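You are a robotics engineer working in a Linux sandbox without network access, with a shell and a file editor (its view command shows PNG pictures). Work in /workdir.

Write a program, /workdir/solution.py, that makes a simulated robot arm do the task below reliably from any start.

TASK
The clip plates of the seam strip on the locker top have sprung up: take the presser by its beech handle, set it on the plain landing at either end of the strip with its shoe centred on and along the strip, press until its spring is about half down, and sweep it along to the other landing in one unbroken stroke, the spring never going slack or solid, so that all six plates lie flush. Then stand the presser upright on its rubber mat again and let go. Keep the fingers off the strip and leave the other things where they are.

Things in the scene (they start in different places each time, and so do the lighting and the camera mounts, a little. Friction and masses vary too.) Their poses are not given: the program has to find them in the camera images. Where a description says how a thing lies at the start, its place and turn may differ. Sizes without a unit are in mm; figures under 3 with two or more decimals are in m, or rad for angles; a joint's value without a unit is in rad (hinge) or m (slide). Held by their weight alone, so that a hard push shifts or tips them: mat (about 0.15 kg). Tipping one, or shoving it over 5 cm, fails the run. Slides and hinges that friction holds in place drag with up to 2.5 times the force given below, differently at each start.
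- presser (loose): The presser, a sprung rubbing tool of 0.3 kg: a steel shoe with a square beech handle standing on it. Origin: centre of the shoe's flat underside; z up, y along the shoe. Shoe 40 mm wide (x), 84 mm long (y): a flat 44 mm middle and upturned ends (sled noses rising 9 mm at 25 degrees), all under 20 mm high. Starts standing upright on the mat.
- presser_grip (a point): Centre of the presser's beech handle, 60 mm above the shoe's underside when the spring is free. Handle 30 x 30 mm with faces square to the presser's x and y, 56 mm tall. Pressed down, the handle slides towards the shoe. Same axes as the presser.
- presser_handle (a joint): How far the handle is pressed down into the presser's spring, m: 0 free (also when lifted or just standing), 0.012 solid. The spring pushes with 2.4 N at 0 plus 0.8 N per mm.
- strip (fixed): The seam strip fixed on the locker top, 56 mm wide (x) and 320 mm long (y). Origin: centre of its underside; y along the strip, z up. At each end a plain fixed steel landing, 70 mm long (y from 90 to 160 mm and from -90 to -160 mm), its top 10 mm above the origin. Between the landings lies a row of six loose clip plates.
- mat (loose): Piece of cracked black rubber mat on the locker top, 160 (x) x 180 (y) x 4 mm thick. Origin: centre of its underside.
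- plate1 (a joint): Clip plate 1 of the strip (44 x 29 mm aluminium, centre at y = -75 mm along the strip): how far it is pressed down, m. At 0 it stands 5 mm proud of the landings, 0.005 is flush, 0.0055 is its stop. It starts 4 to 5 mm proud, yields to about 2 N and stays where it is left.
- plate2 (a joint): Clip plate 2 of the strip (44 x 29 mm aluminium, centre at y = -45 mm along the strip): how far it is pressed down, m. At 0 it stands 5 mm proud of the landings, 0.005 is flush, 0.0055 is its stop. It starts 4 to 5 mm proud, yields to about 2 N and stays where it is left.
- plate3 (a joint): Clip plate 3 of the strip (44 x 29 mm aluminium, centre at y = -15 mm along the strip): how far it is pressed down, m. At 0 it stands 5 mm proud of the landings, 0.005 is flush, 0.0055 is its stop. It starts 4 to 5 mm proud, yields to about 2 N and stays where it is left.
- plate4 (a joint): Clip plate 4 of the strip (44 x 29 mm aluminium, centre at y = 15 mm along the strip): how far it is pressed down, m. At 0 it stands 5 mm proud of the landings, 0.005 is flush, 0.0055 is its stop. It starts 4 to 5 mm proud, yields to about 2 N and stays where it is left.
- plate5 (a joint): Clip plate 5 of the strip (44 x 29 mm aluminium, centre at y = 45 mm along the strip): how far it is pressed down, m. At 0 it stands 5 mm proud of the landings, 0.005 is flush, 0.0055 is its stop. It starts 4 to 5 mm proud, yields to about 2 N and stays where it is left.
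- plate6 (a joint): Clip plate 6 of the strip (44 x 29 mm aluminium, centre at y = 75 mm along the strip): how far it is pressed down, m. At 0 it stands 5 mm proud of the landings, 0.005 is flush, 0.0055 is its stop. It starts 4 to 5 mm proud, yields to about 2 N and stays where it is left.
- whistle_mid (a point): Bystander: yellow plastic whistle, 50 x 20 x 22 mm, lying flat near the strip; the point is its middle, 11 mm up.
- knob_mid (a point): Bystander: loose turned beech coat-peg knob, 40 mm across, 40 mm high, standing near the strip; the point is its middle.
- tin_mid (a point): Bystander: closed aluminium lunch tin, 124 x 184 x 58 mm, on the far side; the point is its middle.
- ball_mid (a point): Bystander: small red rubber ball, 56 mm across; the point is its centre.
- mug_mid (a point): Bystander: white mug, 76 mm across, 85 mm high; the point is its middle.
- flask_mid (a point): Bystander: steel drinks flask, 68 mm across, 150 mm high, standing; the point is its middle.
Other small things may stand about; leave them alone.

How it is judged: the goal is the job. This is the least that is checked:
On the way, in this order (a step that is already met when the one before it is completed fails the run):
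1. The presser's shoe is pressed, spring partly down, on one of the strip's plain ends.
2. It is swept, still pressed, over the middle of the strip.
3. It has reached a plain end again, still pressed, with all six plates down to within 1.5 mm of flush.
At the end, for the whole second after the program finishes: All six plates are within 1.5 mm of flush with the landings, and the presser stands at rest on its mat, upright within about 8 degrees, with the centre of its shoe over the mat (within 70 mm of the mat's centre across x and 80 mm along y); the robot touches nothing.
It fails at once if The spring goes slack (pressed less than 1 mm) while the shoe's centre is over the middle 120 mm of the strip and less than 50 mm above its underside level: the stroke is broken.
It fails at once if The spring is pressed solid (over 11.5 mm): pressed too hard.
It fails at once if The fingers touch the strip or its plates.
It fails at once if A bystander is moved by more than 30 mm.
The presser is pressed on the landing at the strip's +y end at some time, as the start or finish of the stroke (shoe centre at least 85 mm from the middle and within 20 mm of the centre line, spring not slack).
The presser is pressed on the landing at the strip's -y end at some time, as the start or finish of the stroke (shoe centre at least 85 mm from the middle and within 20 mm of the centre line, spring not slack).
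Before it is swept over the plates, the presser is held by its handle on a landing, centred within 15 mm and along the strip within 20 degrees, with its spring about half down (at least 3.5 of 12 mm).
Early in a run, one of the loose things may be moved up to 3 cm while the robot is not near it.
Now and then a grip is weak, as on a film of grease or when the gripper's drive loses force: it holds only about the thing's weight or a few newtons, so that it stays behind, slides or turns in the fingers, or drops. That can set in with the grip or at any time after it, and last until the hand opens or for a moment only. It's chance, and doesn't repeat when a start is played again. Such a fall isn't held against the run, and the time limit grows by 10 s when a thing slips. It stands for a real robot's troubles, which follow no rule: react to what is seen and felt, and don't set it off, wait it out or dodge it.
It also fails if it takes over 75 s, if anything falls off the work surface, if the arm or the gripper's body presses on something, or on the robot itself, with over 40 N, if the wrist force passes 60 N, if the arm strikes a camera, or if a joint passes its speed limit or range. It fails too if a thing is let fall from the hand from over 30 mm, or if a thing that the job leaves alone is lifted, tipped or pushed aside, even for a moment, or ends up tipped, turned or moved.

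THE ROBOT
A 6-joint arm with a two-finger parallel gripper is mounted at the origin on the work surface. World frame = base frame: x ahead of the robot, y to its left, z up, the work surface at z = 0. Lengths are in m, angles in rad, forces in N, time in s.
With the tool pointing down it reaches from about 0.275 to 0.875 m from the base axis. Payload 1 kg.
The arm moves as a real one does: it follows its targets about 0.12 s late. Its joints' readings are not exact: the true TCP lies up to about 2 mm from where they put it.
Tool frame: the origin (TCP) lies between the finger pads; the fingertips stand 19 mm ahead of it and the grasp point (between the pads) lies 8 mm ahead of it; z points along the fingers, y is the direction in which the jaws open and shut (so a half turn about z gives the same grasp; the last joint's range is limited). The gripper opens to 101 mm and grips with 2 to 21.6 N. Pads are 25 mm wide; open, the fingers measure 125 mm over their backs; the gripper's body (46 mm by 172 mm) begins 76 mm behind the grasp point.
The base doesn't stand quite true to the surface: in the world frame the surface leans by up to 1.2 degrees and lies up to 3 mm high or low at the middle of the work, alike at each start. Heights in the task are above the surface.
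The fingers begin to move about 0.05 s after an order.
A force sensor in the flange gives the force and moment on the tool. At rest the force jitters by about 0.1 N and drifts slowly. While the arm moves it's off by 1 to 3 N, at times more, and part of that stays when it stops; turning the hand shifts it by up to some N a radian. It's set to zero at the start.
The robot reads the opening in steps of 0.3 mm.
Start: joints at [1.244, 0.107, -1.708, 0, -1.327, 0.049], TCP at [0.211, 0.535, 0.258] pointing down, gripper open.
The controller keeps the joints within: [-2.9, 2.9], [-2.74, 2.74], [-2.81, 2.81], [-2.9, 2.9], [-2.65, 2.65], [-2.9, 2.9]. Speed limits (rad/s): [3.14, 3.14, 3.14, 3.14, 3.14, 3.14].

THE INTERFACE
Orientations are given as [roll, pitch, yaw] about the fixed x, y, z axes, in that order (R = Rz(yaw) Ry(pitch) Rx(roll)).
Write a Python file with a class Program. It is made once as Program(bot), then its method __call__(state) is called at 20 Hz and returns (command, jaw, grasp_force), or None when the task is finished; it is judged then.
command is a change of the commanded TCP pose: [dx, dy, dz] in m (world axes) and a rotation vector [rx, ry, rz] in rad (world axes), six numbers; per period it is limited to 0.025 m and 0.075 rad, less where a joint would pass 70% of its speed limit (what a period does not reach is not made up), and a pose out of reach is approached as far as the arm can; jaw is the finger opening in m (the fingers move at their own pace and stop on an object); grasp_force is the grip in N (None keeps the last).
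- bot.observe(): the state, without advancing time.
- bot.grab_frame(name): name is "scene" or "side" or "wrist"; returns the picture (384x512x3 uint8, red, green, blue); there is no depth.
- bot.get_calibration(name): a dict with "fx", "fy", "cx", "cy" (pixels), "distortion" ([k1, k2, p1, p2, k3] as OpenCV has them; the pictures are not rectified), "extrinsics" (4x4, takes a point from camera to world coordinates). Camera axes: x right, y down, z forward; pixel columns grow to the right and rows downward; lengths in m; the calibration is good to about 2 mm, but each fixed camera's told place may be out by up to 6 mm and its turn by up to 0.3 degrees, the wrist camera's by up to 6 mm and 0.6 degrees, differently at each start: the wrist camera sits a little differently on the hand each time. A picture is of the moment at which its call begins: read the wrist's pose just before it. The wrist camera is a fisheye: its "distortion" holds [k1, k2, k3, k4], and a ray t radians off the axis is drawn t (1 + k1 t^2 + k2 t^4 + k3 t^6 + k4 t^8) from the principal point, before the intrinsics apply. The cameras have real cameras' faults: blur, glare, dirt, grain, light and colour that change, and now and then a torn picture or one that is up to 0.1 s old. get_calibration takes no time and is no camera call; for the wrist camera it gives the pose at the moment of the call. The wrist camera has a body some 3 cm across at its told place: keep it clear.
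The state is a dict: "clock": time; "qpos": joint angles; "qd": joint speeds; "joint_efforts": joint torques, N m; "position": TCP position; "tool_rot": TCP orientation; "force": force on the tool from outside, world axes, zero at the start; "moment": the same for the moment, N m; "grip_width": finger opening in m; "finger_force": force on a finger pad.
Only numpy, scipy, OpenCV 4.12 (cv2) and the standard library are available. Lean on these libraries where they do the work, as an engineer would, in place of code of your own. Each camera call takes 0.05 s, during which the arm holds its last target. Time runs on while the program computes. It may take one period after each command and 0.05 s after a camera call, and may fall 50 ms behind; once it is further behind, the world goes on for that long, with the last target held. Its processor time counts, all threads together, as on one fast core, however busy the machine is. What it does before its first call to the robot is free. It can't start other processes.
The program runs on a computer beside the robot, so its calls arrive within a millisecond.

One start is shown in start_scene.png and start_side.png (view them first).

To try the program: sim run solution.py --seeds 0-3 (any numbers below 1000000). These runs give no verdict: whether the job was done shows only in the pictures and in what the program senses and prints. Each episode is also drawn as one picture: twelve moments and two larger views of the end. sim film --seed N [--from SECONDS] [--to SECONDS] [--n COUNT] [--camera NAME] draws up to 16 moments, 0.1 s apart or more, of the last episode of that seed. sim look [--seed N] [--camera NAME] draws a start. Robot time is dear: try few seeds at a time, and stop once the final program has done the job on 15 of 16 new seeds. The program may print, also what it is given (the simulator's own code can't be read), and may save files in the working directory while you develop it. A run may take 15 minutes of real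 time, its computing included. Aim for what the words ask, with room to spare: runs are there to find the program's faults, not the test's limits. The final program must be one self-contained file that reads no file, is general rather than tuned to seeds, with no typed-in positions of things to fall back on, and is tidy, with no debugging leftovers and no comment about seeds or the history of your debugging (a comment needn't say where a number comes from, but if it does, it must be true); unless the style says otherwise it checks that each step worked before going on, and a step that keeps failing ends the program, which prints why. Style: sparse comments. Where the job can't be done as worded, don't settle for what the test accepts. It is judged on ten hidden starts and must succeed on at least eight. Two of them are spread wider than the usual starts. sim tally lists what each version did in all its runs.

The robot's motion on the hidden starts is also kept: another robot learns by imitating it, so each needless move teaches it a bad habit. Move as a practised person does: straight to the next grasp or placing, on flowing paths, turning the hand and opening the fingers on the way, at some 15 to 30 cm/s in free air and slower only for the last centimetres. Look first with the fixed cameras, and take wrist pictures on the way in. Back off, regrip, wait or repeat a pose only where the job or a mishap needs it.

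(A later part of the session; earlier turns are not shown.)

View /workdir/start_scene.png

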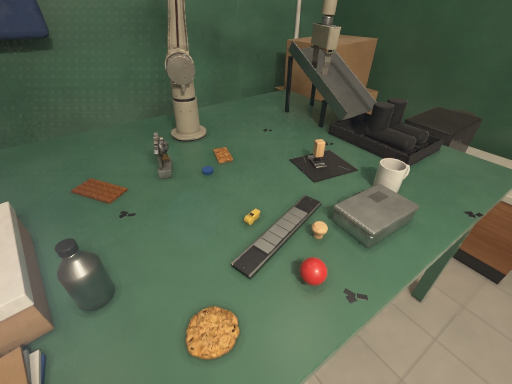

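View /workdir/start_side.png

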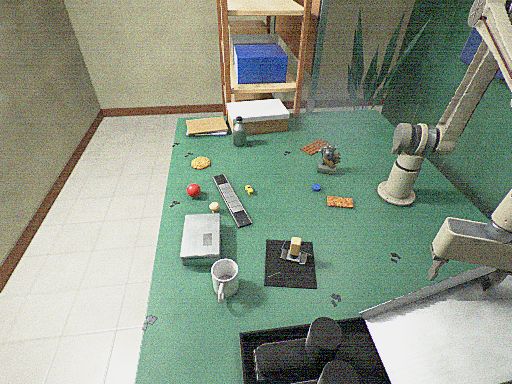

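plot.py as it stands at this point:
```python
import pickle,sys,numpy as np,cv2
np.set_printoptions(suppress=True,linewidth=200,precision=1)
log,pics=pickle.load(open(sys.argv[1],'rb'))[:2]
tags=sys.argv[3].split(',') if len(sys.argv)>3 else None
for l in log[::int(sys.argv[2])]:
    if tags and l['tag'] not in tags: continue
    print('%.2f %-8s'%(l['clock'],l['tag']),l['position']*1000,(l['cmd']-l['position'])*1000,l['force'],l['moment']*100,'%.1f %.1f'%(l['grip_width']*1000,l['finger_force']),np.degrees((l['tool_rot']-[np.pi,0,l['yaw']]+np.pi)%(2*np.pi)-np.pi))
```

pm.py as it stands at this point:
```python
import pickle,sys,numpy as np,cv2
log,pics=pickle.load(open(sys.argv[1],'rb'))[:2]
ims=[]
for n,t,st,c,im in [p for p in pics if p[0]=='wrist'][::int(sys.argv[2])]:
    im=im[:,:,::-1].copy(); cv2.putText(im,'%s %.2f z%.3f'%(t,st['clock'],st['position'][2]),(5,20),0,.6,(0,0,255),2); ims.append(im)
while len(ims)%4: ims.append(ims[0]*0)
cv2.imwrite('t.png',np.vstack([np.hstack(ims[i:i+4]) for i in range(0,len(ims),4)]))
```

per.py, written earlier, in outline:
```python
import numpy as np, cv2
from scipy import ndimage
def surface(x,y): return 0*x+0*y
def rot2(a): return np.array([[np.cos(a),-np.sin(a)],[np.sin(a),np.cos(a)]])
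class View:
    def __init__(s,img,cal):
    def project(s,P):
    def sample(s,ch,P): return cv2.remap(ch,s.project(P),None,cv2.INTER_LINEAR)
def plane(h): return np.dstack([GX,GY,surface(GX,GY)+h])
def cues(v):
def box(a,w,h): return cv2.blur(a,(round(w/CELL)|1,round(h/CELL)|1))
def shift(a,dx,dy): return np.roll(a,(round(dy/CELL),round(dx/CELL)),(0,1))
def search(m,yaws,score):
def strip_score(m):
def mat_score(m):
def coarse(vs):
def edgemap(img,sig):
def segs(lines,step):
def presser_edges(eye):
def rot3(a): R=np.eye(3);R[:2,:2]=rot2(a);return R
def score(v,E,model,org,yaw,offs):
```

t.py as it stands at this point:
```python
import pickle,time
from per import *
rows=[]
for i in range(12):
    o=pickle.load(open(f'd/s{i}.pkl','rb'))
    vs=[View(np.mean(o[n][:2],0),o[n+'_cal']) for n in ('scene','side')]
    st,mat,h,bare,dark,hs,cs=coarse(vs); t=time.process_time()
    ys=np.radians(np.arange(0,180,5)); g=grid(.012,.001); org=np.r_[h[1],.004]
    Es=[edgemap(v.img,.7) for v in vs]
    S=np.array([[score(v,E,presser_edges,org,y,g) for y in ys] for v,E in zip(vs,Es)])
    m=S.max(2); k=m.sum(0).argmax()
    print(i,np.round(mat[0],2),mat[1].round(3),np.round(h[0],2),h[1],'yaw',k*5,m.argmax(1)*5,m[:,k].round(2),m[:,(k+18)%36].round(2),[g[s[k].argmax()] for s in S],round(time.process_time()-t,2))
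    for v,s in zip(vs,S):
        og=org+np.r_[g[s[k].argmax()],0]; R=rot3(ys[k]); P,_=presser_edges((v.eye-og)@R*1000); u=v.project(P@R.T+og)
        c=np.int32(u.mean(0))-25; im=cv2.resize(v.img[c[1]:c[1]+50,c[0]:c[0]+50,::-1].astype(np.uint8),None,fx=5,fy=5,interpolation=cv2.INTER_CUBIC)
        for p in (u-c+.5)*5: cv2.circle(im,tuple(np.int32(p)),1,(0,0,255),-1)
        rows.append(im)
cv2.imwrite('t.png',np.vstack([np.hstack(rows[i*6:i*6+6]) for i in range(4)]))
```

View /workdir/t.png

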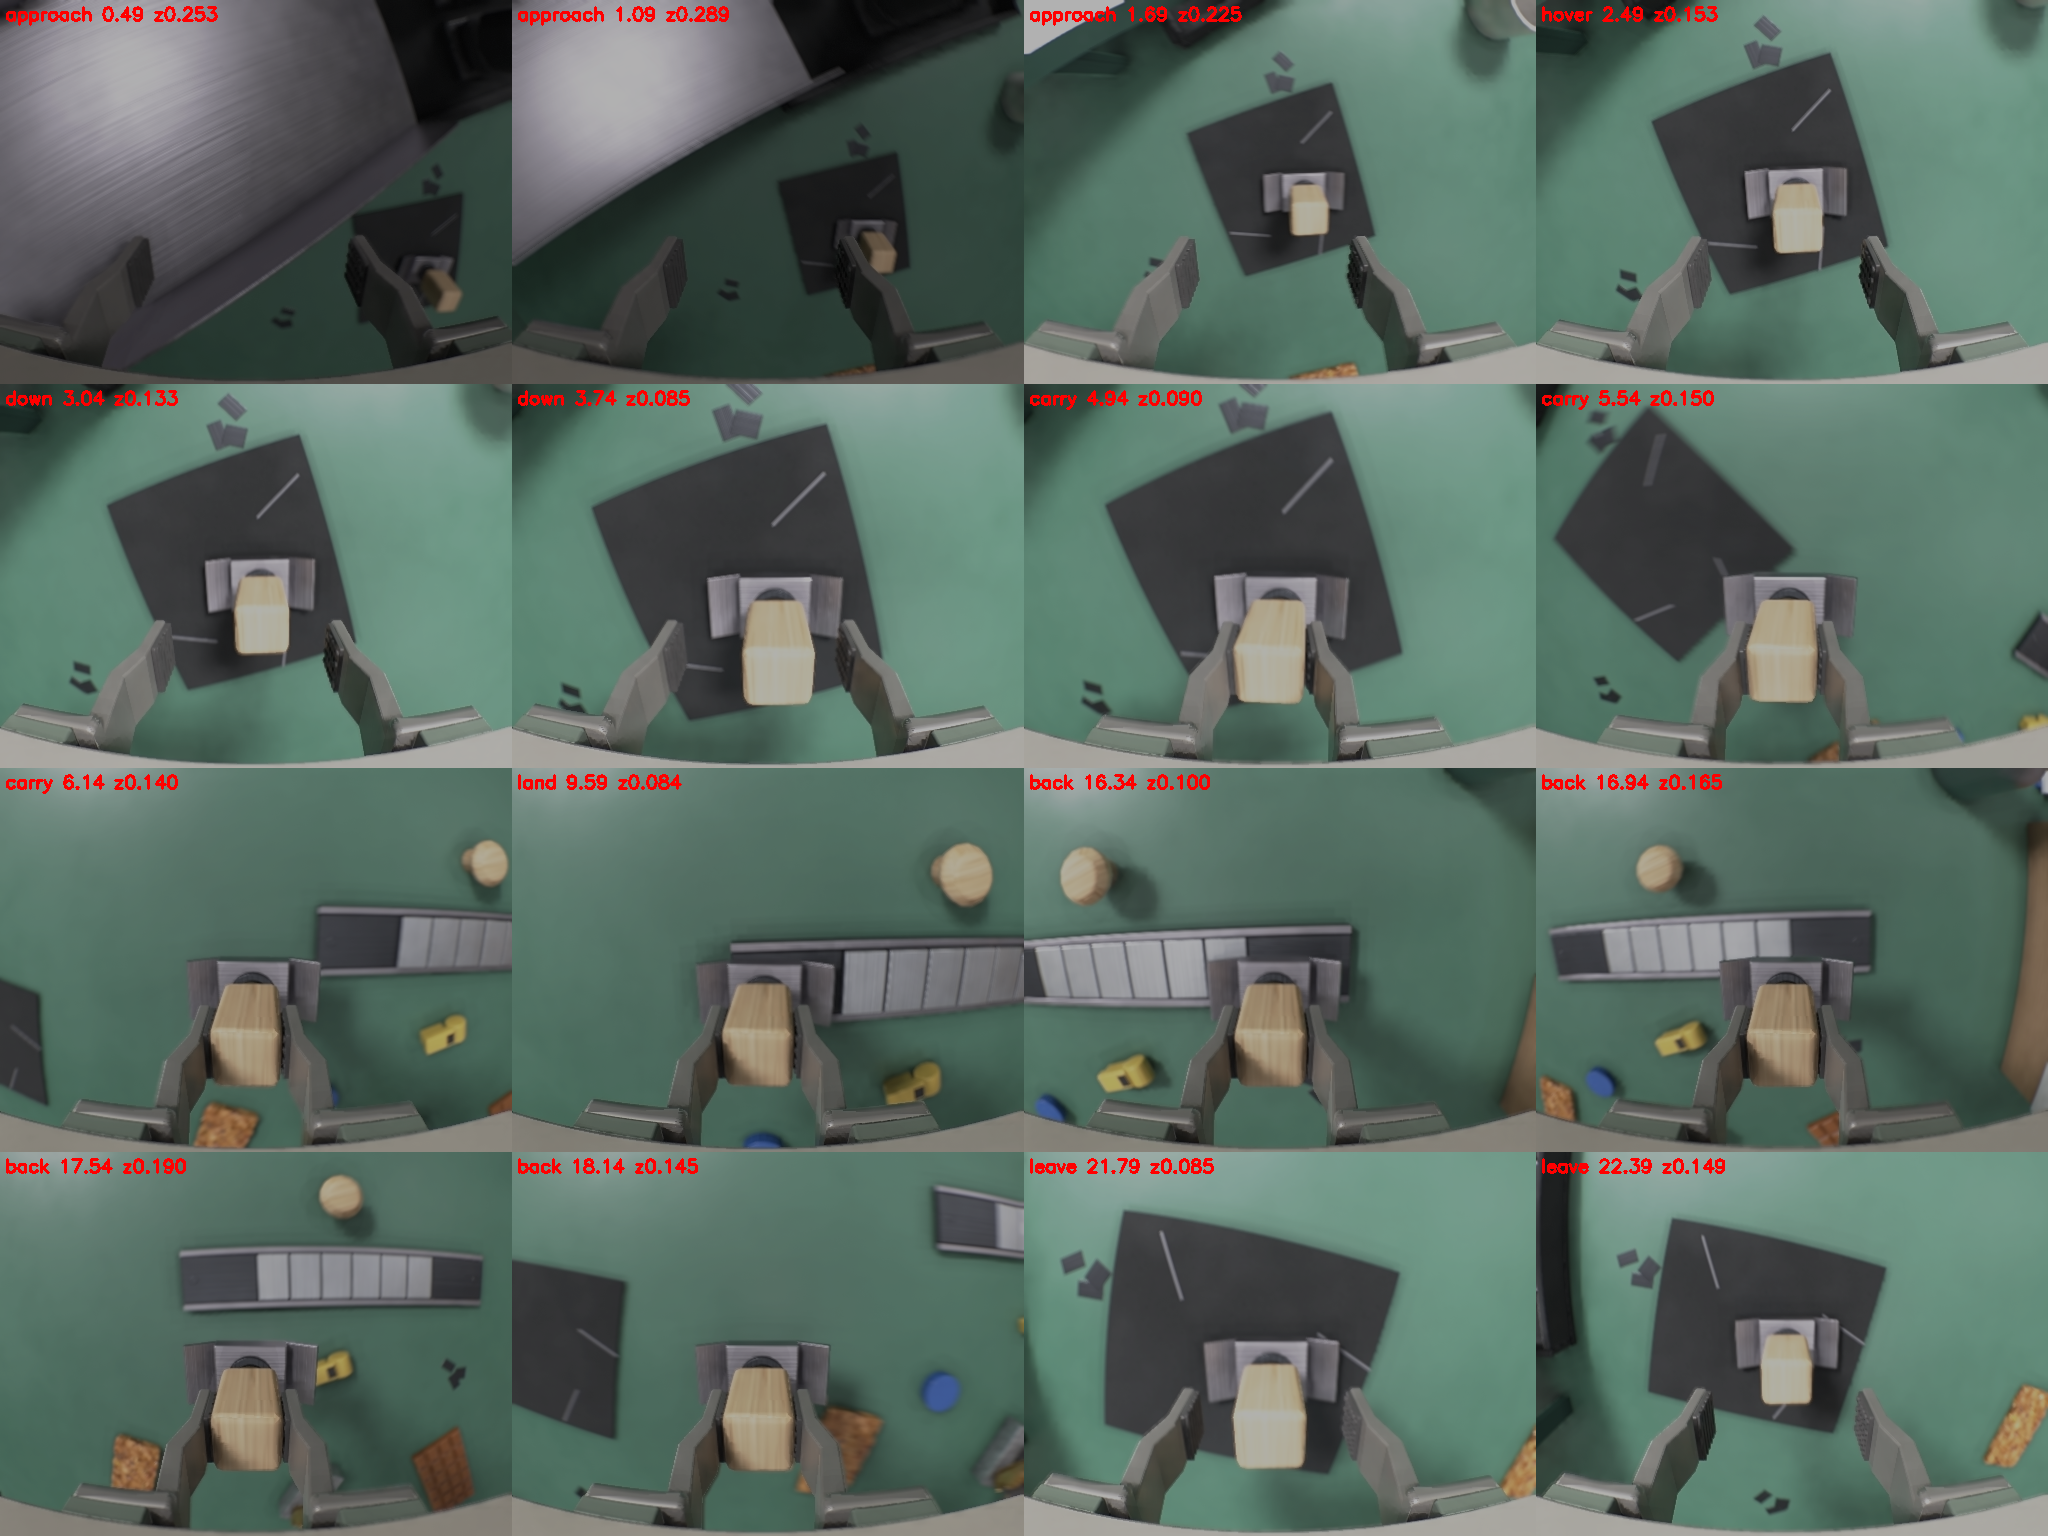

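```bash
cd /workdir; python3 plot.py d/a9.pkl 6 | head -60; python3 pm.py d/a9.pkl 3
```

View /workdir/t.png

```text
0.00 approach [210.5 535.  252. ] [ 24.  -12.4  23.7] [0. 0. 0.] [ 0.1 -0.4 -0.3] 100.7 0.0 [0.1 0.5 7.8]
0.83 approach [295.2 494.7 280.7] [ 59.2 -44.6   9. ] [ 3.5 -2.6  0.7] [-16.2 -35.2  -0.1] 75.3 0.0 [-0.4 -0.1  7.1]
1.23 approach [407.4 405.5 276.2] [ 81.3 -72.  -15.5] [ 4.3 -4.2 -1. ] [-26.2 -45.9   2.5] 75.0 0.0 [-0.5 -0.4  7.4]
1.63 approach [500.  319.4 232.9] [ 72.  -64.2 -33.1] [ 1.6 -5.9  0.3] [-28.7 -28.1   2.2] 75.0 0.0 [-0.4 -0.3  0.7]
2.03 approach [536.7 282.9 176.2] [ 51.2 -43.3 -23. ] [-0.8 -3.2 -0.9] [-9.8 -3.4  3.7] 75.0 0.0 [-0.2 -0.2 -0.1]
2.38 approach [539.2 282.3 160.6] [ 48.8 -42.8 -10.6] [-1.5 -1.4  0.5] [ 0.5 -1.5  3.7] 75.0 0.0 [-0.1 -0.6  0.1]
2.78 down     [540.3 280.5 157.5] [ 50.6 -46.4 -21. ] [-1.7 -1.5  0.3] [0.7 3.3 4.6] 75.0 0.0 [-0.1 -0.6 -0.4]
3.18 down     [542.9 271.8 124.6] [ 50.9 -43.  -28.2] [-2.4 -2.2 -0.7] [-2.3  9.3  3.9] 75.0 0.0 [-0.1 -0.3 -0.4]
3.58 down     [544.  270.2  91.4] [ 50.  -41.7  -9.4] [-1.6 -1.6 -0.8] [-0.7  3.3  3.4] 75.0 0.0 [-0.1 -0.3  0. ]
3.93 close    [545.4 271.   92.2] [ 48.6 -42.5 -10.2] [-1.2 -1.7 -0.4] [ 1.6 -1.6  5. ] 66.2 0.0 [-0.1 -0.6  0.1]
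4.23 close    [545.3 270.8  92.1] [ 48.7 -42.3 -10.1] [-1.3 -1.6 -0.3] [ 1.2 -0.2  4.6] 24.1 0.0 [-0.1 -0.6  0.1]
4.53 close    [544.9 270.7  91.5] [ 49.1 -42.2  -9.5] [-1.9 -1.6 -0.5] [0.4 1.3 3.5] 0.3 0.0 [-0.1 -0.5  0. ]
4.93 carry    [543.6 269.3 100.2] [ 51.4 -48.8  14.9] [-2.3 -1.5 -1.2] [0.2 2.4 4.2] 0.3 0.0 [-0.1 -0.3  1.2]
5.33 carry    [547.1 247.7 144.4] [ 53.9 -77.8   8.8] [-2.5 -1.2 -1.5] [ 8.1 11.3  5.5] 0.3 0.0 [-0.  -0.5  2.1]
5.73 carry    [556.  182.2 169.3] [ 53.9 -86.9 -16.4] [-2.3 -1.5  0. ] [16.9  7.4  4.4] 0.3 0.0 [ 0.1 -0.7  2.3]
6.13 carry    [564.5 118.1 152.7] [ 50.  -60.9 -30.9] [-1.5 -0.4 -0.2] [ 8.5 -1.   5.6] 0.3 0.0 [ 0.  -0.8  0.3]
6.53 carry    [565.9  97.2 120. ] [ 49.  -43.3 -15. ] [-1.4 -1.  -0.4] [ 1.4 -1.3  5.4] 0.3 0.0 [-0.1 -0.5  0.1]
6.88 land     [566.   96.5 114.9] [ 48.9 -42.6 -10.9] [-2.1 -2.  -0.3] [1.  0.4 5.8] 0.3 0.0 [-0.1 -0.5  0.1]
7.18 land     [566.1  96.3 112.7] [ 48.8 -42.4 -11.7] [-1.9 -2.2 -0.1] [1.6 1.5 5.4] 0.3 0.0 [-0.1 -0.5  0. ]
7.48 land     [566.   96.2 109.6] [ 48.8 -42.3 -11.6] [-2.2 -2.3 -0.4] [1.1 0.6 5.6] 0.3 0.0 [-0.1 -0.5  0. ]
7.78 land     [566.   96.2 106.5] [ 48.8 -42.3 -11.5] [-2.  -1.8 -0.1] [0.9 0.1 5.2] 0.3 0.0 [-0.1 -0.5  0. ]
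8.08 land     [566.   96.2 103.5] [ 48.8 -42.3 -11.5] [-1.7 -2.  -0.5] [1.5 0.5 6.1] 0.3 0.0 [-0.1 -0.5  0. ]
8.38 land     [566.   96.2 100.5] [ 48.8 -42.3 -11.5] [-2.  -1.9 -0.1] [ 0.9 -0.9  5.8] 0.3 0.0 [-0.1 -0.5  0. ]
8.68 land     [566.   96.2  97.5] [ 48.8 -42.3 -11.5] [-2.2 -2.1 -0.2] [1.9 0.9 6.3] 0.3 0.0 [-0.1 -0.5  0. ]
8.98 land     [566.   96.2  94.5] [ 48.8 -42.3 -11.5] [-1.7 -1.9 -0.7] [1.8 0.6 5.6] 0.3 0.0 [-0.1 -0.5  0. ]
9.28 land     [566.   96.2  91.5] [ 48.8 -42.3 -11.5] [-2.  -2.  -0.3] [1.8 1.4 6. ] 0.3 0.0 [-0.1 -0.5  0. ]
9.58 land     [566.   96.2  88.5] [ 48.8 -42.3 -11.5] [-2.2 -2.3 -0.1] [1.5 0.6 5.1] 0.3 0.0 [-0.1 -0.5  0. ]
9.88 land     [566.   96.2  85.5] [ 48.8 -42.3 -11.5] [-2.  -2.3  0.1] [1.8 1.2 6. ] 0.3 0.0 [-0.1 -0.5  0. ]
10.18 land     [566.   96.2  82.5] [ 48.8 -42.3 -11.5] [-2.  -1.6 -0.3] [1.6 1.5 5.1] 0.3 0.0 [-0.1 -0.5  0. ]
10.48 land     [566.   96.2  79.5] [ 48.8 -42.3 -11.5] [-2.  -1.9 -0.3] [1.6 0.7 4.9] 0.3 0.0 [-0.1 -0.5  0. ]
10.78 land     [566.   96.2  76.5] [ 48.8 -42.3 -11.5] [-2.  -2.2 -0.6] [1.8 0.8 4.4] 0.3 0.0 [-0.1 -0.5  0. ]
11.08 land     [566.   96.2  73.5] [ 48.8 -42.3 -11.5] [-2.1 -1.9 -0.1] [0.8 0.7 5.5] 0.3 0.0 [-0.1 -0.5  0. ]
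11.38 land     [566.   96.2  70.5] [ 48.8 -42.3 -11.5] [-2.2 -2.2 -0.3] [1.6 1.2 5.8] 0.3 0.0 [-0.1 -0.5  0. ]
11.68 land     [566.   96.2  67.5] [ 48.8 -42.3 -11.5] [-2.6 -2.2 -0.3] [0.6 0.3 5.4] 0.3 0.0 [-0.1 -0.5  0. ]
11.98 land     [565.8  96.1  64.8] [ 49.  -42.2  -9.8] [-1.9 -2.1 -0.4] [0.9 0.3 6.2] 0.3 0.0 [-0.1 -0.5  0. ]
12.33 sweep    [566.   96.1  64.9] [ 49.2 -44.   -9.9] [-1.4 -1.8 -0. ] [1.1 0.8 5.9] 0.3 0.0 [-0.1 -0.5  0. ]
12.63 sweep    [566.7  91.2  64.6] [ 50.4 -47.8  -9.7] [-1.9 -1.8 -0.7] [2.6 0.4 5. ] 0.3 0.0 [-0.1 -0.5  0.1]
12.93 sweep    [569.1  79.3  64.3] [ 51.2 -50.8  -9.5] [-2.  -2.3  0. ] [1.8 1.1 5. ] 0.3 0.0 [-0.1 -0.5  0.1]
13.23 sweep    [573.2  62.1  64.5] [ 51.3 -53.6  -9.8] [-2.3 -2.5 -0.3] [1.8 0.2 5.3] 0.3 0.0 [-0.1 -0.5  0. ]
13.53 sweep    [577.9  40.5  64.5] [ 51.7 -55.5  -9.9] [-2.2 -1.3 -0.1] [ 1.9 -0.5  6.3] 0.3 0.0 [-0.1 -0.5  0. ]
13.83 sweep    [583.1  15.6  64.4] [ 51.9 -56.7  -9.9] [-1.7 -1.5 -0.4] [1.5 0.6 5.9] 0.3 0.0 [-0.1 -0.5  0. ]
14.13 sweep    [588.8 -11.1  64.3] [ 52.1 -57.3  -9.8] [-2.1 -1.5 -0.1] [1.4 1.  4.6] 0.3 0.0 [-0.1 -0.5  0. ]
14.43 sweep    [594.6 -38.5  64.2] [ 52.  -57.1  -9.8] [-1.5 -2.  -0. ] [1.9 0.9 5.7] 0.3 0.0 [-0.1 -0.5  0. ]
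14.73 sweep    [600.3 -65.4  64.1] [ 51.9 -56.3  -9.8] [-2.  -1.6 -0.4] [1.9 0.3 4.9] 0.3 0.0 [-0.1 -0.5  0. ]
15.03 sweep    [605.6 -90.5  64. ] [ 51.6 -54.9  -9.8] [-1.4 -1.3 -0.6] [1.1 1.1 5.9] 0.3 0.0 [-0.1 -0.5  0. ]
15.33 sweep    [ 610.3 -112.5   63.9] [ 51.1 -52.7  -9.8] [-2.4 -2.1 -0.8] [ 2.4 -0.2  5.4] 0.3 0.0 [-0.1 -0.5  0. ]
15.63 sweep    [ 614.1 -130.3   63.8] [ 50.5 -49.9  -9.8] [-2.1 -2.  -0.1] [1.4 0.  5.3] 0.3 0.0 [-0.1 -0.5  0. ]
15.93 sweep    [ 616.7 -142.5   63.8] [ 49.8 -46.3  -9.8] [-2.  -1.8 -0.4] [ 1.  -0.4  5. ] 0.3 0.0 [-0.1 -0.5  0. ]
16.23 end      [ 617.9 -148.    63.8] [ 49.  -42.6  -9.9] [-2.1 -1.9 -0.7] [0.8 0.2 5.6] 0.3 0.0 [-0.1 -0.5  0. ]
16.53 end      [ 618.  -148.2   63.8] [ 48.9 -42.4  -9.9] [-2.5 -1.8 -0.5] [2.5 0.1 4.9] 0.3 0.0 [-0.1 -0.5  0.1]
16.88 up       [ 617.9 -148.3   63.9] [ 49.  -42.4  -8.8] [-2.1 -1.8 -0.3] [1.1 0.6 5.4] 0.3 0.0 [-0.1 -0.5  0. ]
17.18 up       [ 617.9 -148.3   65.6] [ 49.  -42.3  -8. ] [-2.1 -2.  -0.4] [1.  0.7 4.8] 0.3 0.0 [-0.1 -0.5  0. ]
17.48 up       [ 618.  -148.3   68.9] [ 48.9 -42.3  -8.1] [-2.2 -1.8 -0.1] [1.9 0.4 4.9] 0.3 0.0 [-0.1 -0.5  0. ]
17.78 up       [ 618.  -148.3   72.3] [ 48.9 -42.3  -8.1] [-1.9 -2.2  0.2] [1.6 0.7 5.8] 0.3 0.0 [-0.1 -0.5  0. ]
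18.08 up       [ 618.  -148.3   75.4] [ 48.9 -42.3  -8.5] [-2.  -2.2 -0.3] [1.3 0.  5.9] 0.3 0.0 [-0.1 -0.5  0. ]
18.38 up       [ 618.  -148.3   77.8] [ 48.9 -42.3  -9.1] [-2.3 -1.8 -0.2] [ 0.5 -0.1  5.4] 0.3 0.0 [-0.1 -0.5  0. ]
18.68 back     [ 617.9 -148.3   78.8] [ 48.9 -42.3  -0.6] [-2.  -2.2 -1. ] [ 1.6 -0.5  4. ] 0.3 0.0 [-0.1 -0.5  0. ]
19.08 back     [ 616.8 -148.2  107.4] [ 48.7 -37.9  22.5] [-2.8 -2.  -0.8] [2.5 5.4 5.5] 0.3 0.0 [-0.  -0.4 -0. ]
19.48 back     [ 612.5 -133.   162.9] [39.1 -4.5 12.4] [-2.4 -4.  -0.8] [-9.6  8.6  5.4] 0.3 0.0 [-0.2 -0.5 -0.1]
19.88 back     [589.9 -55.5 195.2] [ 22.7  37.5 -11.6] [-2.7 -8.3  0.2] [-43.5   3.3   4.5] 0.3 0.0 [-0.6 -0.6 -0.4]
Exception ignored on flushing sys.stdout:
BrokenPipeError: [Errno 32] Broken pipe
```

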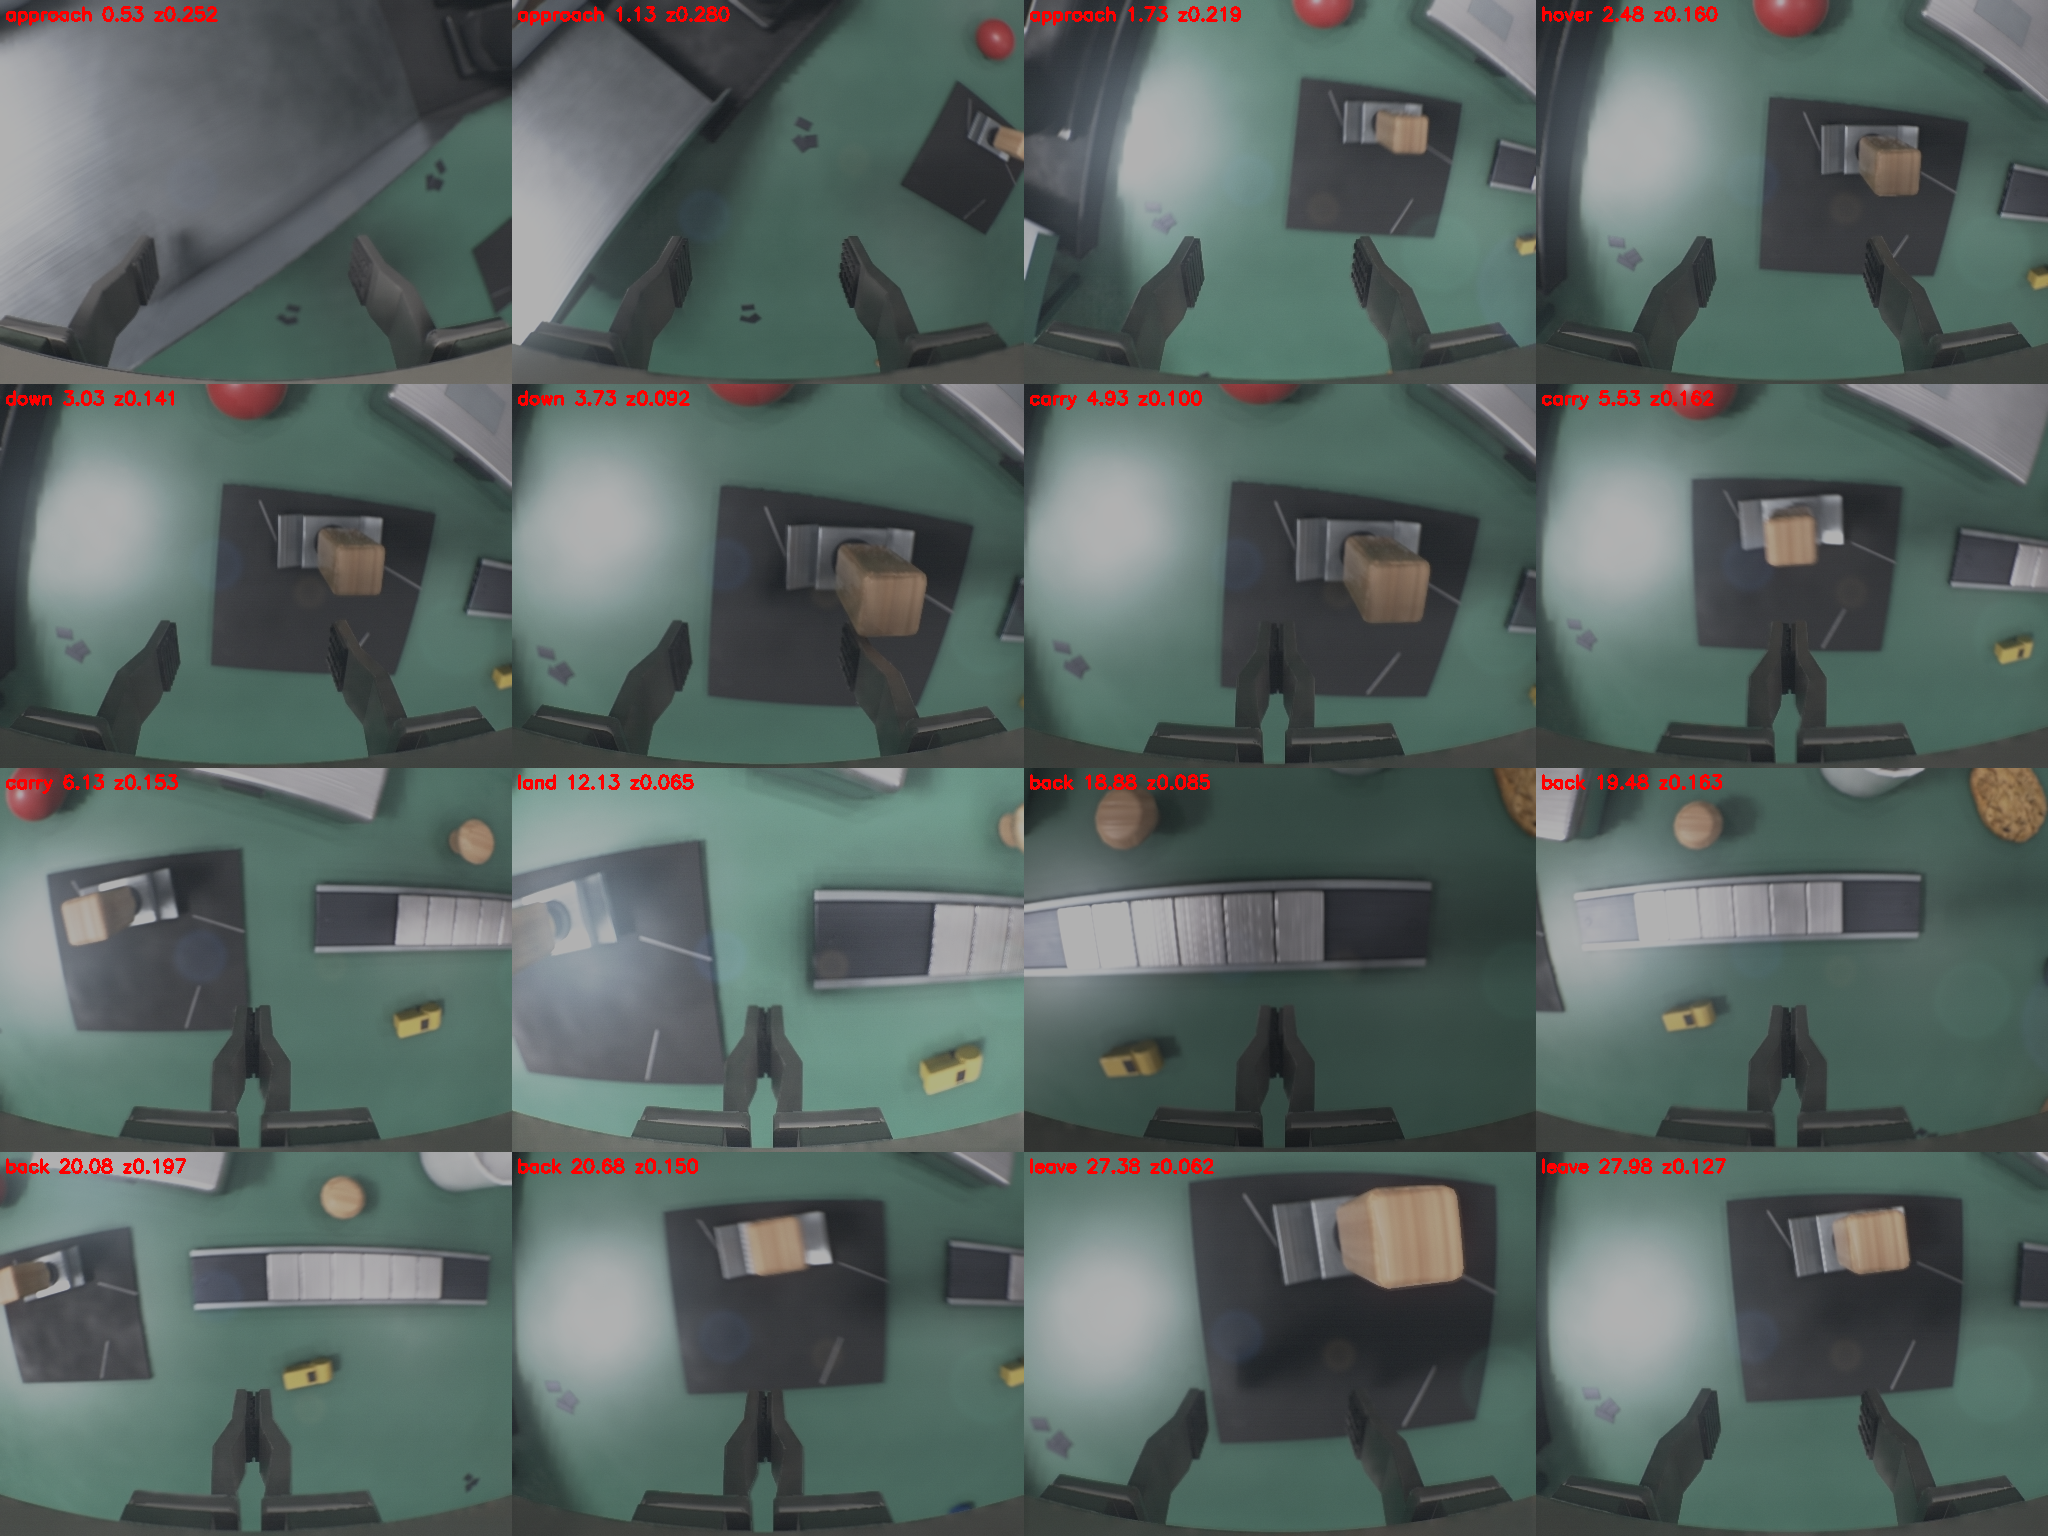

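```bash
cd /workdir; cat > t.py <<'E'
import pickle
from per import *
from scipy.spatial.transform import Rotation as Rot
ims=[]
def fing(im,c,st):
    v=View(im,c); R=Rot.from_euler('xyz',st['tool_rot']).as_matrix()
    print((R.T@(v.eye-st['position'])*1000).round(1),end='')
    Y,Z=np.meshgrid(np.arange(-.1,.1,.00025),np.arange(.03,-.075,-.00025))
    o=v.sample(v.img,np.dstack([Y*0+.0125,Y,Z])@R.T+st['position'])[:,:,::-1]
    o=np.clip(np.sqrt(o/200)*255,0,255).astype(np.uint8).copy()
    w=st['grip_width']/2
    for s in(-1,1): cv2.line(o,(int(400+s*w*4000),0),(int(400+s*w*4000),420),(0,0,255))
    for z in (.019,0,-.02,-.04,-.06): cv2.line(o,(0,int((.03-z)*4000)),(800,int((.03-z)*4000)),(255,0,0))
    return o
for f,k in(('a3',9),('a9',9),('a9',18)):
    pics=[p for p in pickle.load(open(f'd/{f}.pkl','rb'))[1] if p[0]=='wrist']
    n,t,st,c,im=pics[k]; ims.append(fing(im,c,st))
for i in (0,4,10):
    o=pickle.load(open(f'd/s{i}.pkl','rb')); ims.append(fing(o['wrist'][2],o['wrist_cal'],o['st']))
for k in (21,30):
    n,t,st,c,im=pics[k];v=View(im,c)
    Y,X=np.meshgrid(np.arange(.2,-.2,-.0005),np.arange(.105,-.105,-.0005))
    ims.append(v.sample(v.img,np.dstack([X,Y,X*0+.012])@rot3(.21).T+[.641,-.068,0])[:,:,::-1].astype(np.uint8))
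cv2.imwrite('t.png',np.vstack([np.hstack([a[:420] for a in ims[i:i+2]]) for i in range(0,8,2)]))
E
python3 t.py
```

View /workdir/t.png

```text
[  80.8    3.8 -129.1][  80.8    3.8 -129.1][  80.8    3.8 -129.1][  80.8    3.7 -129. ][  80.8    3.7 -129. ][  80.8    3.7 -129. ]
```

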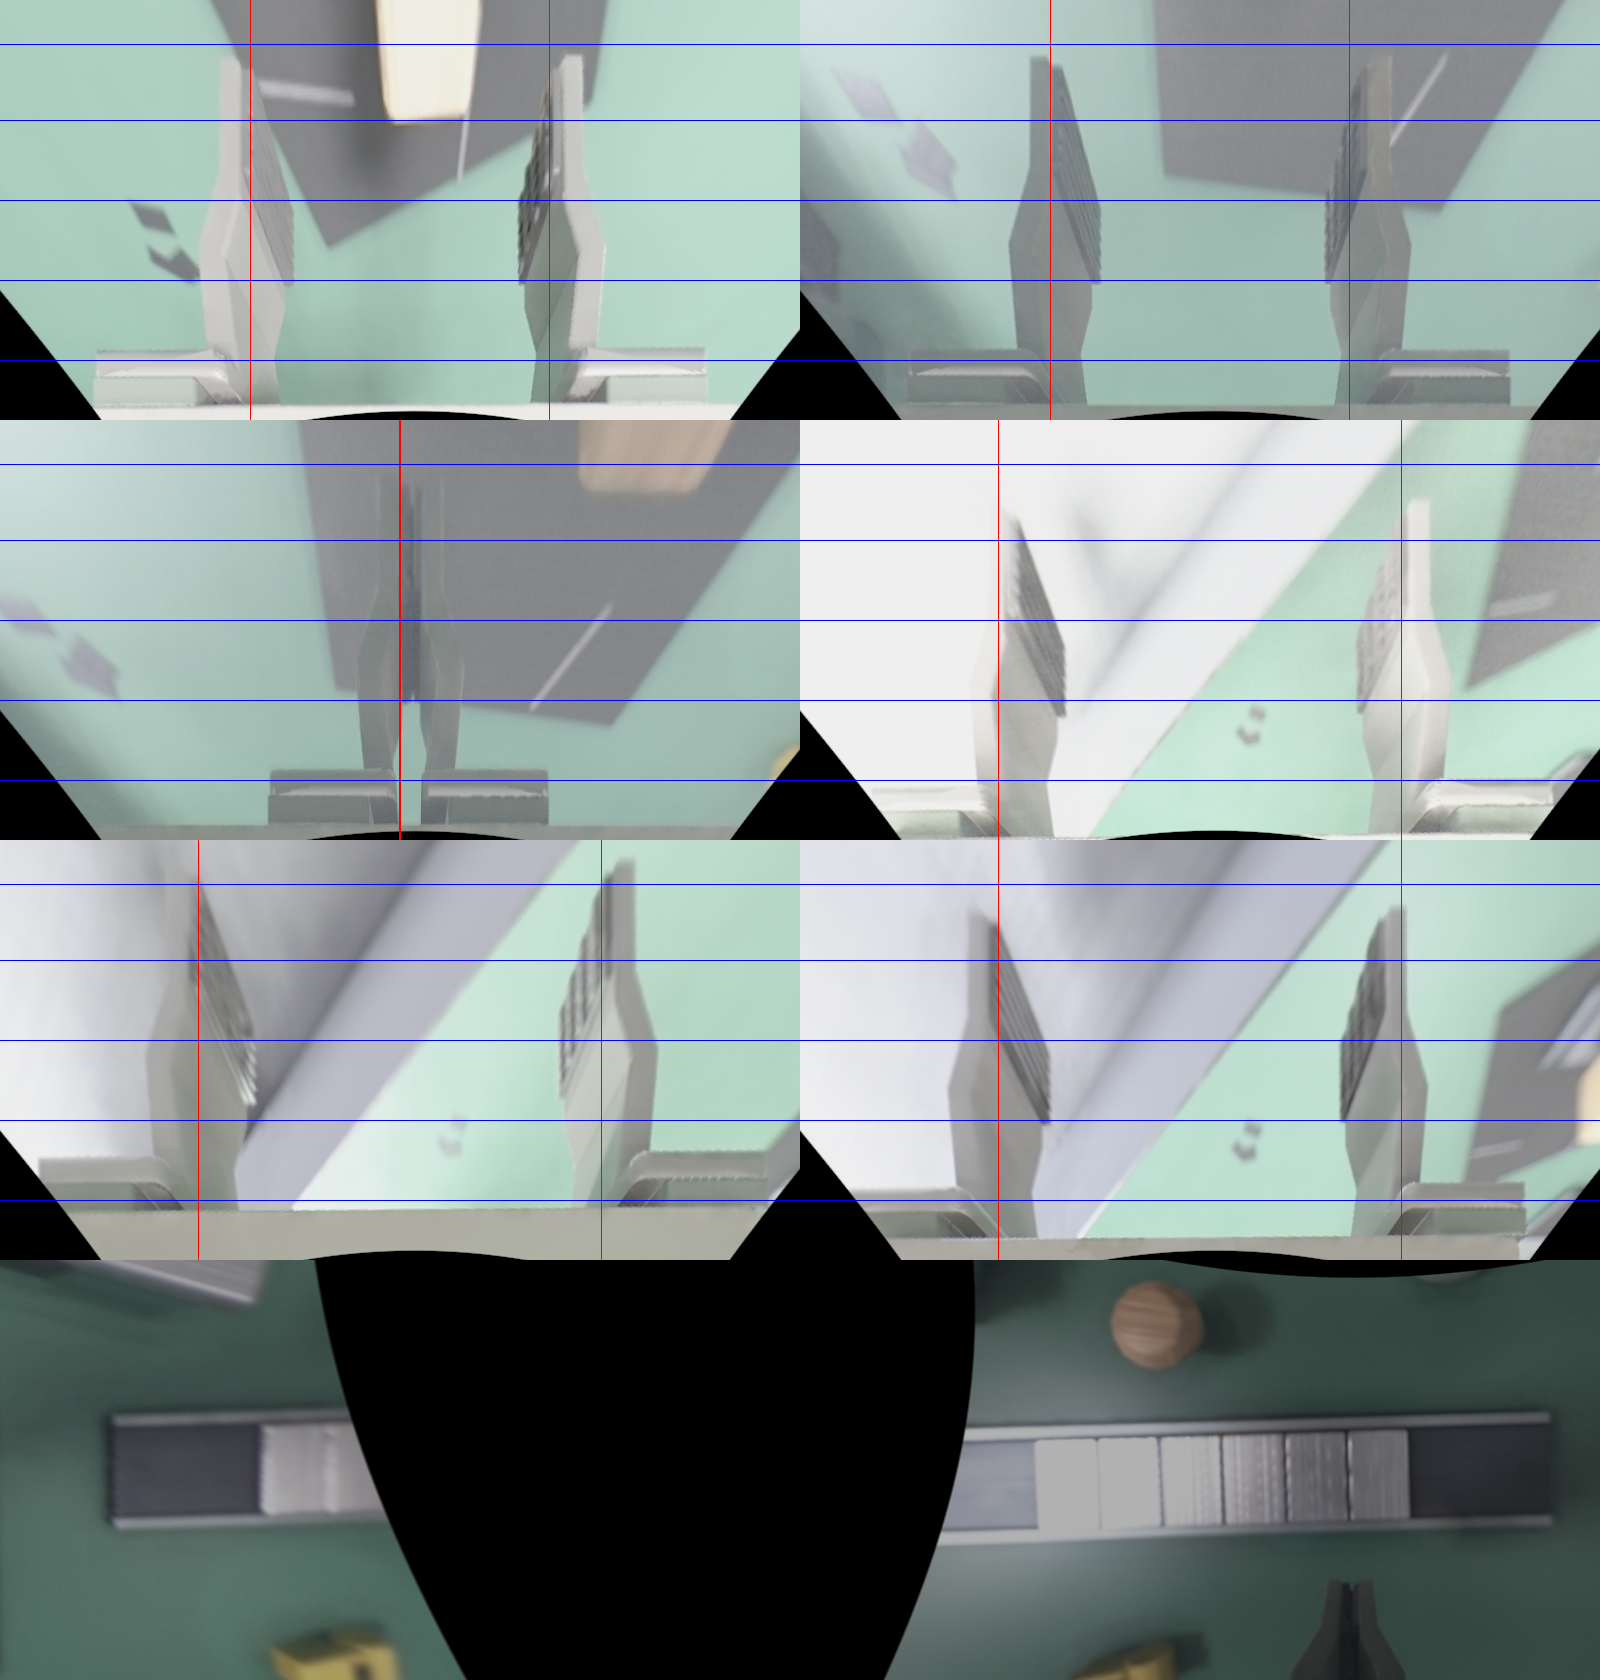

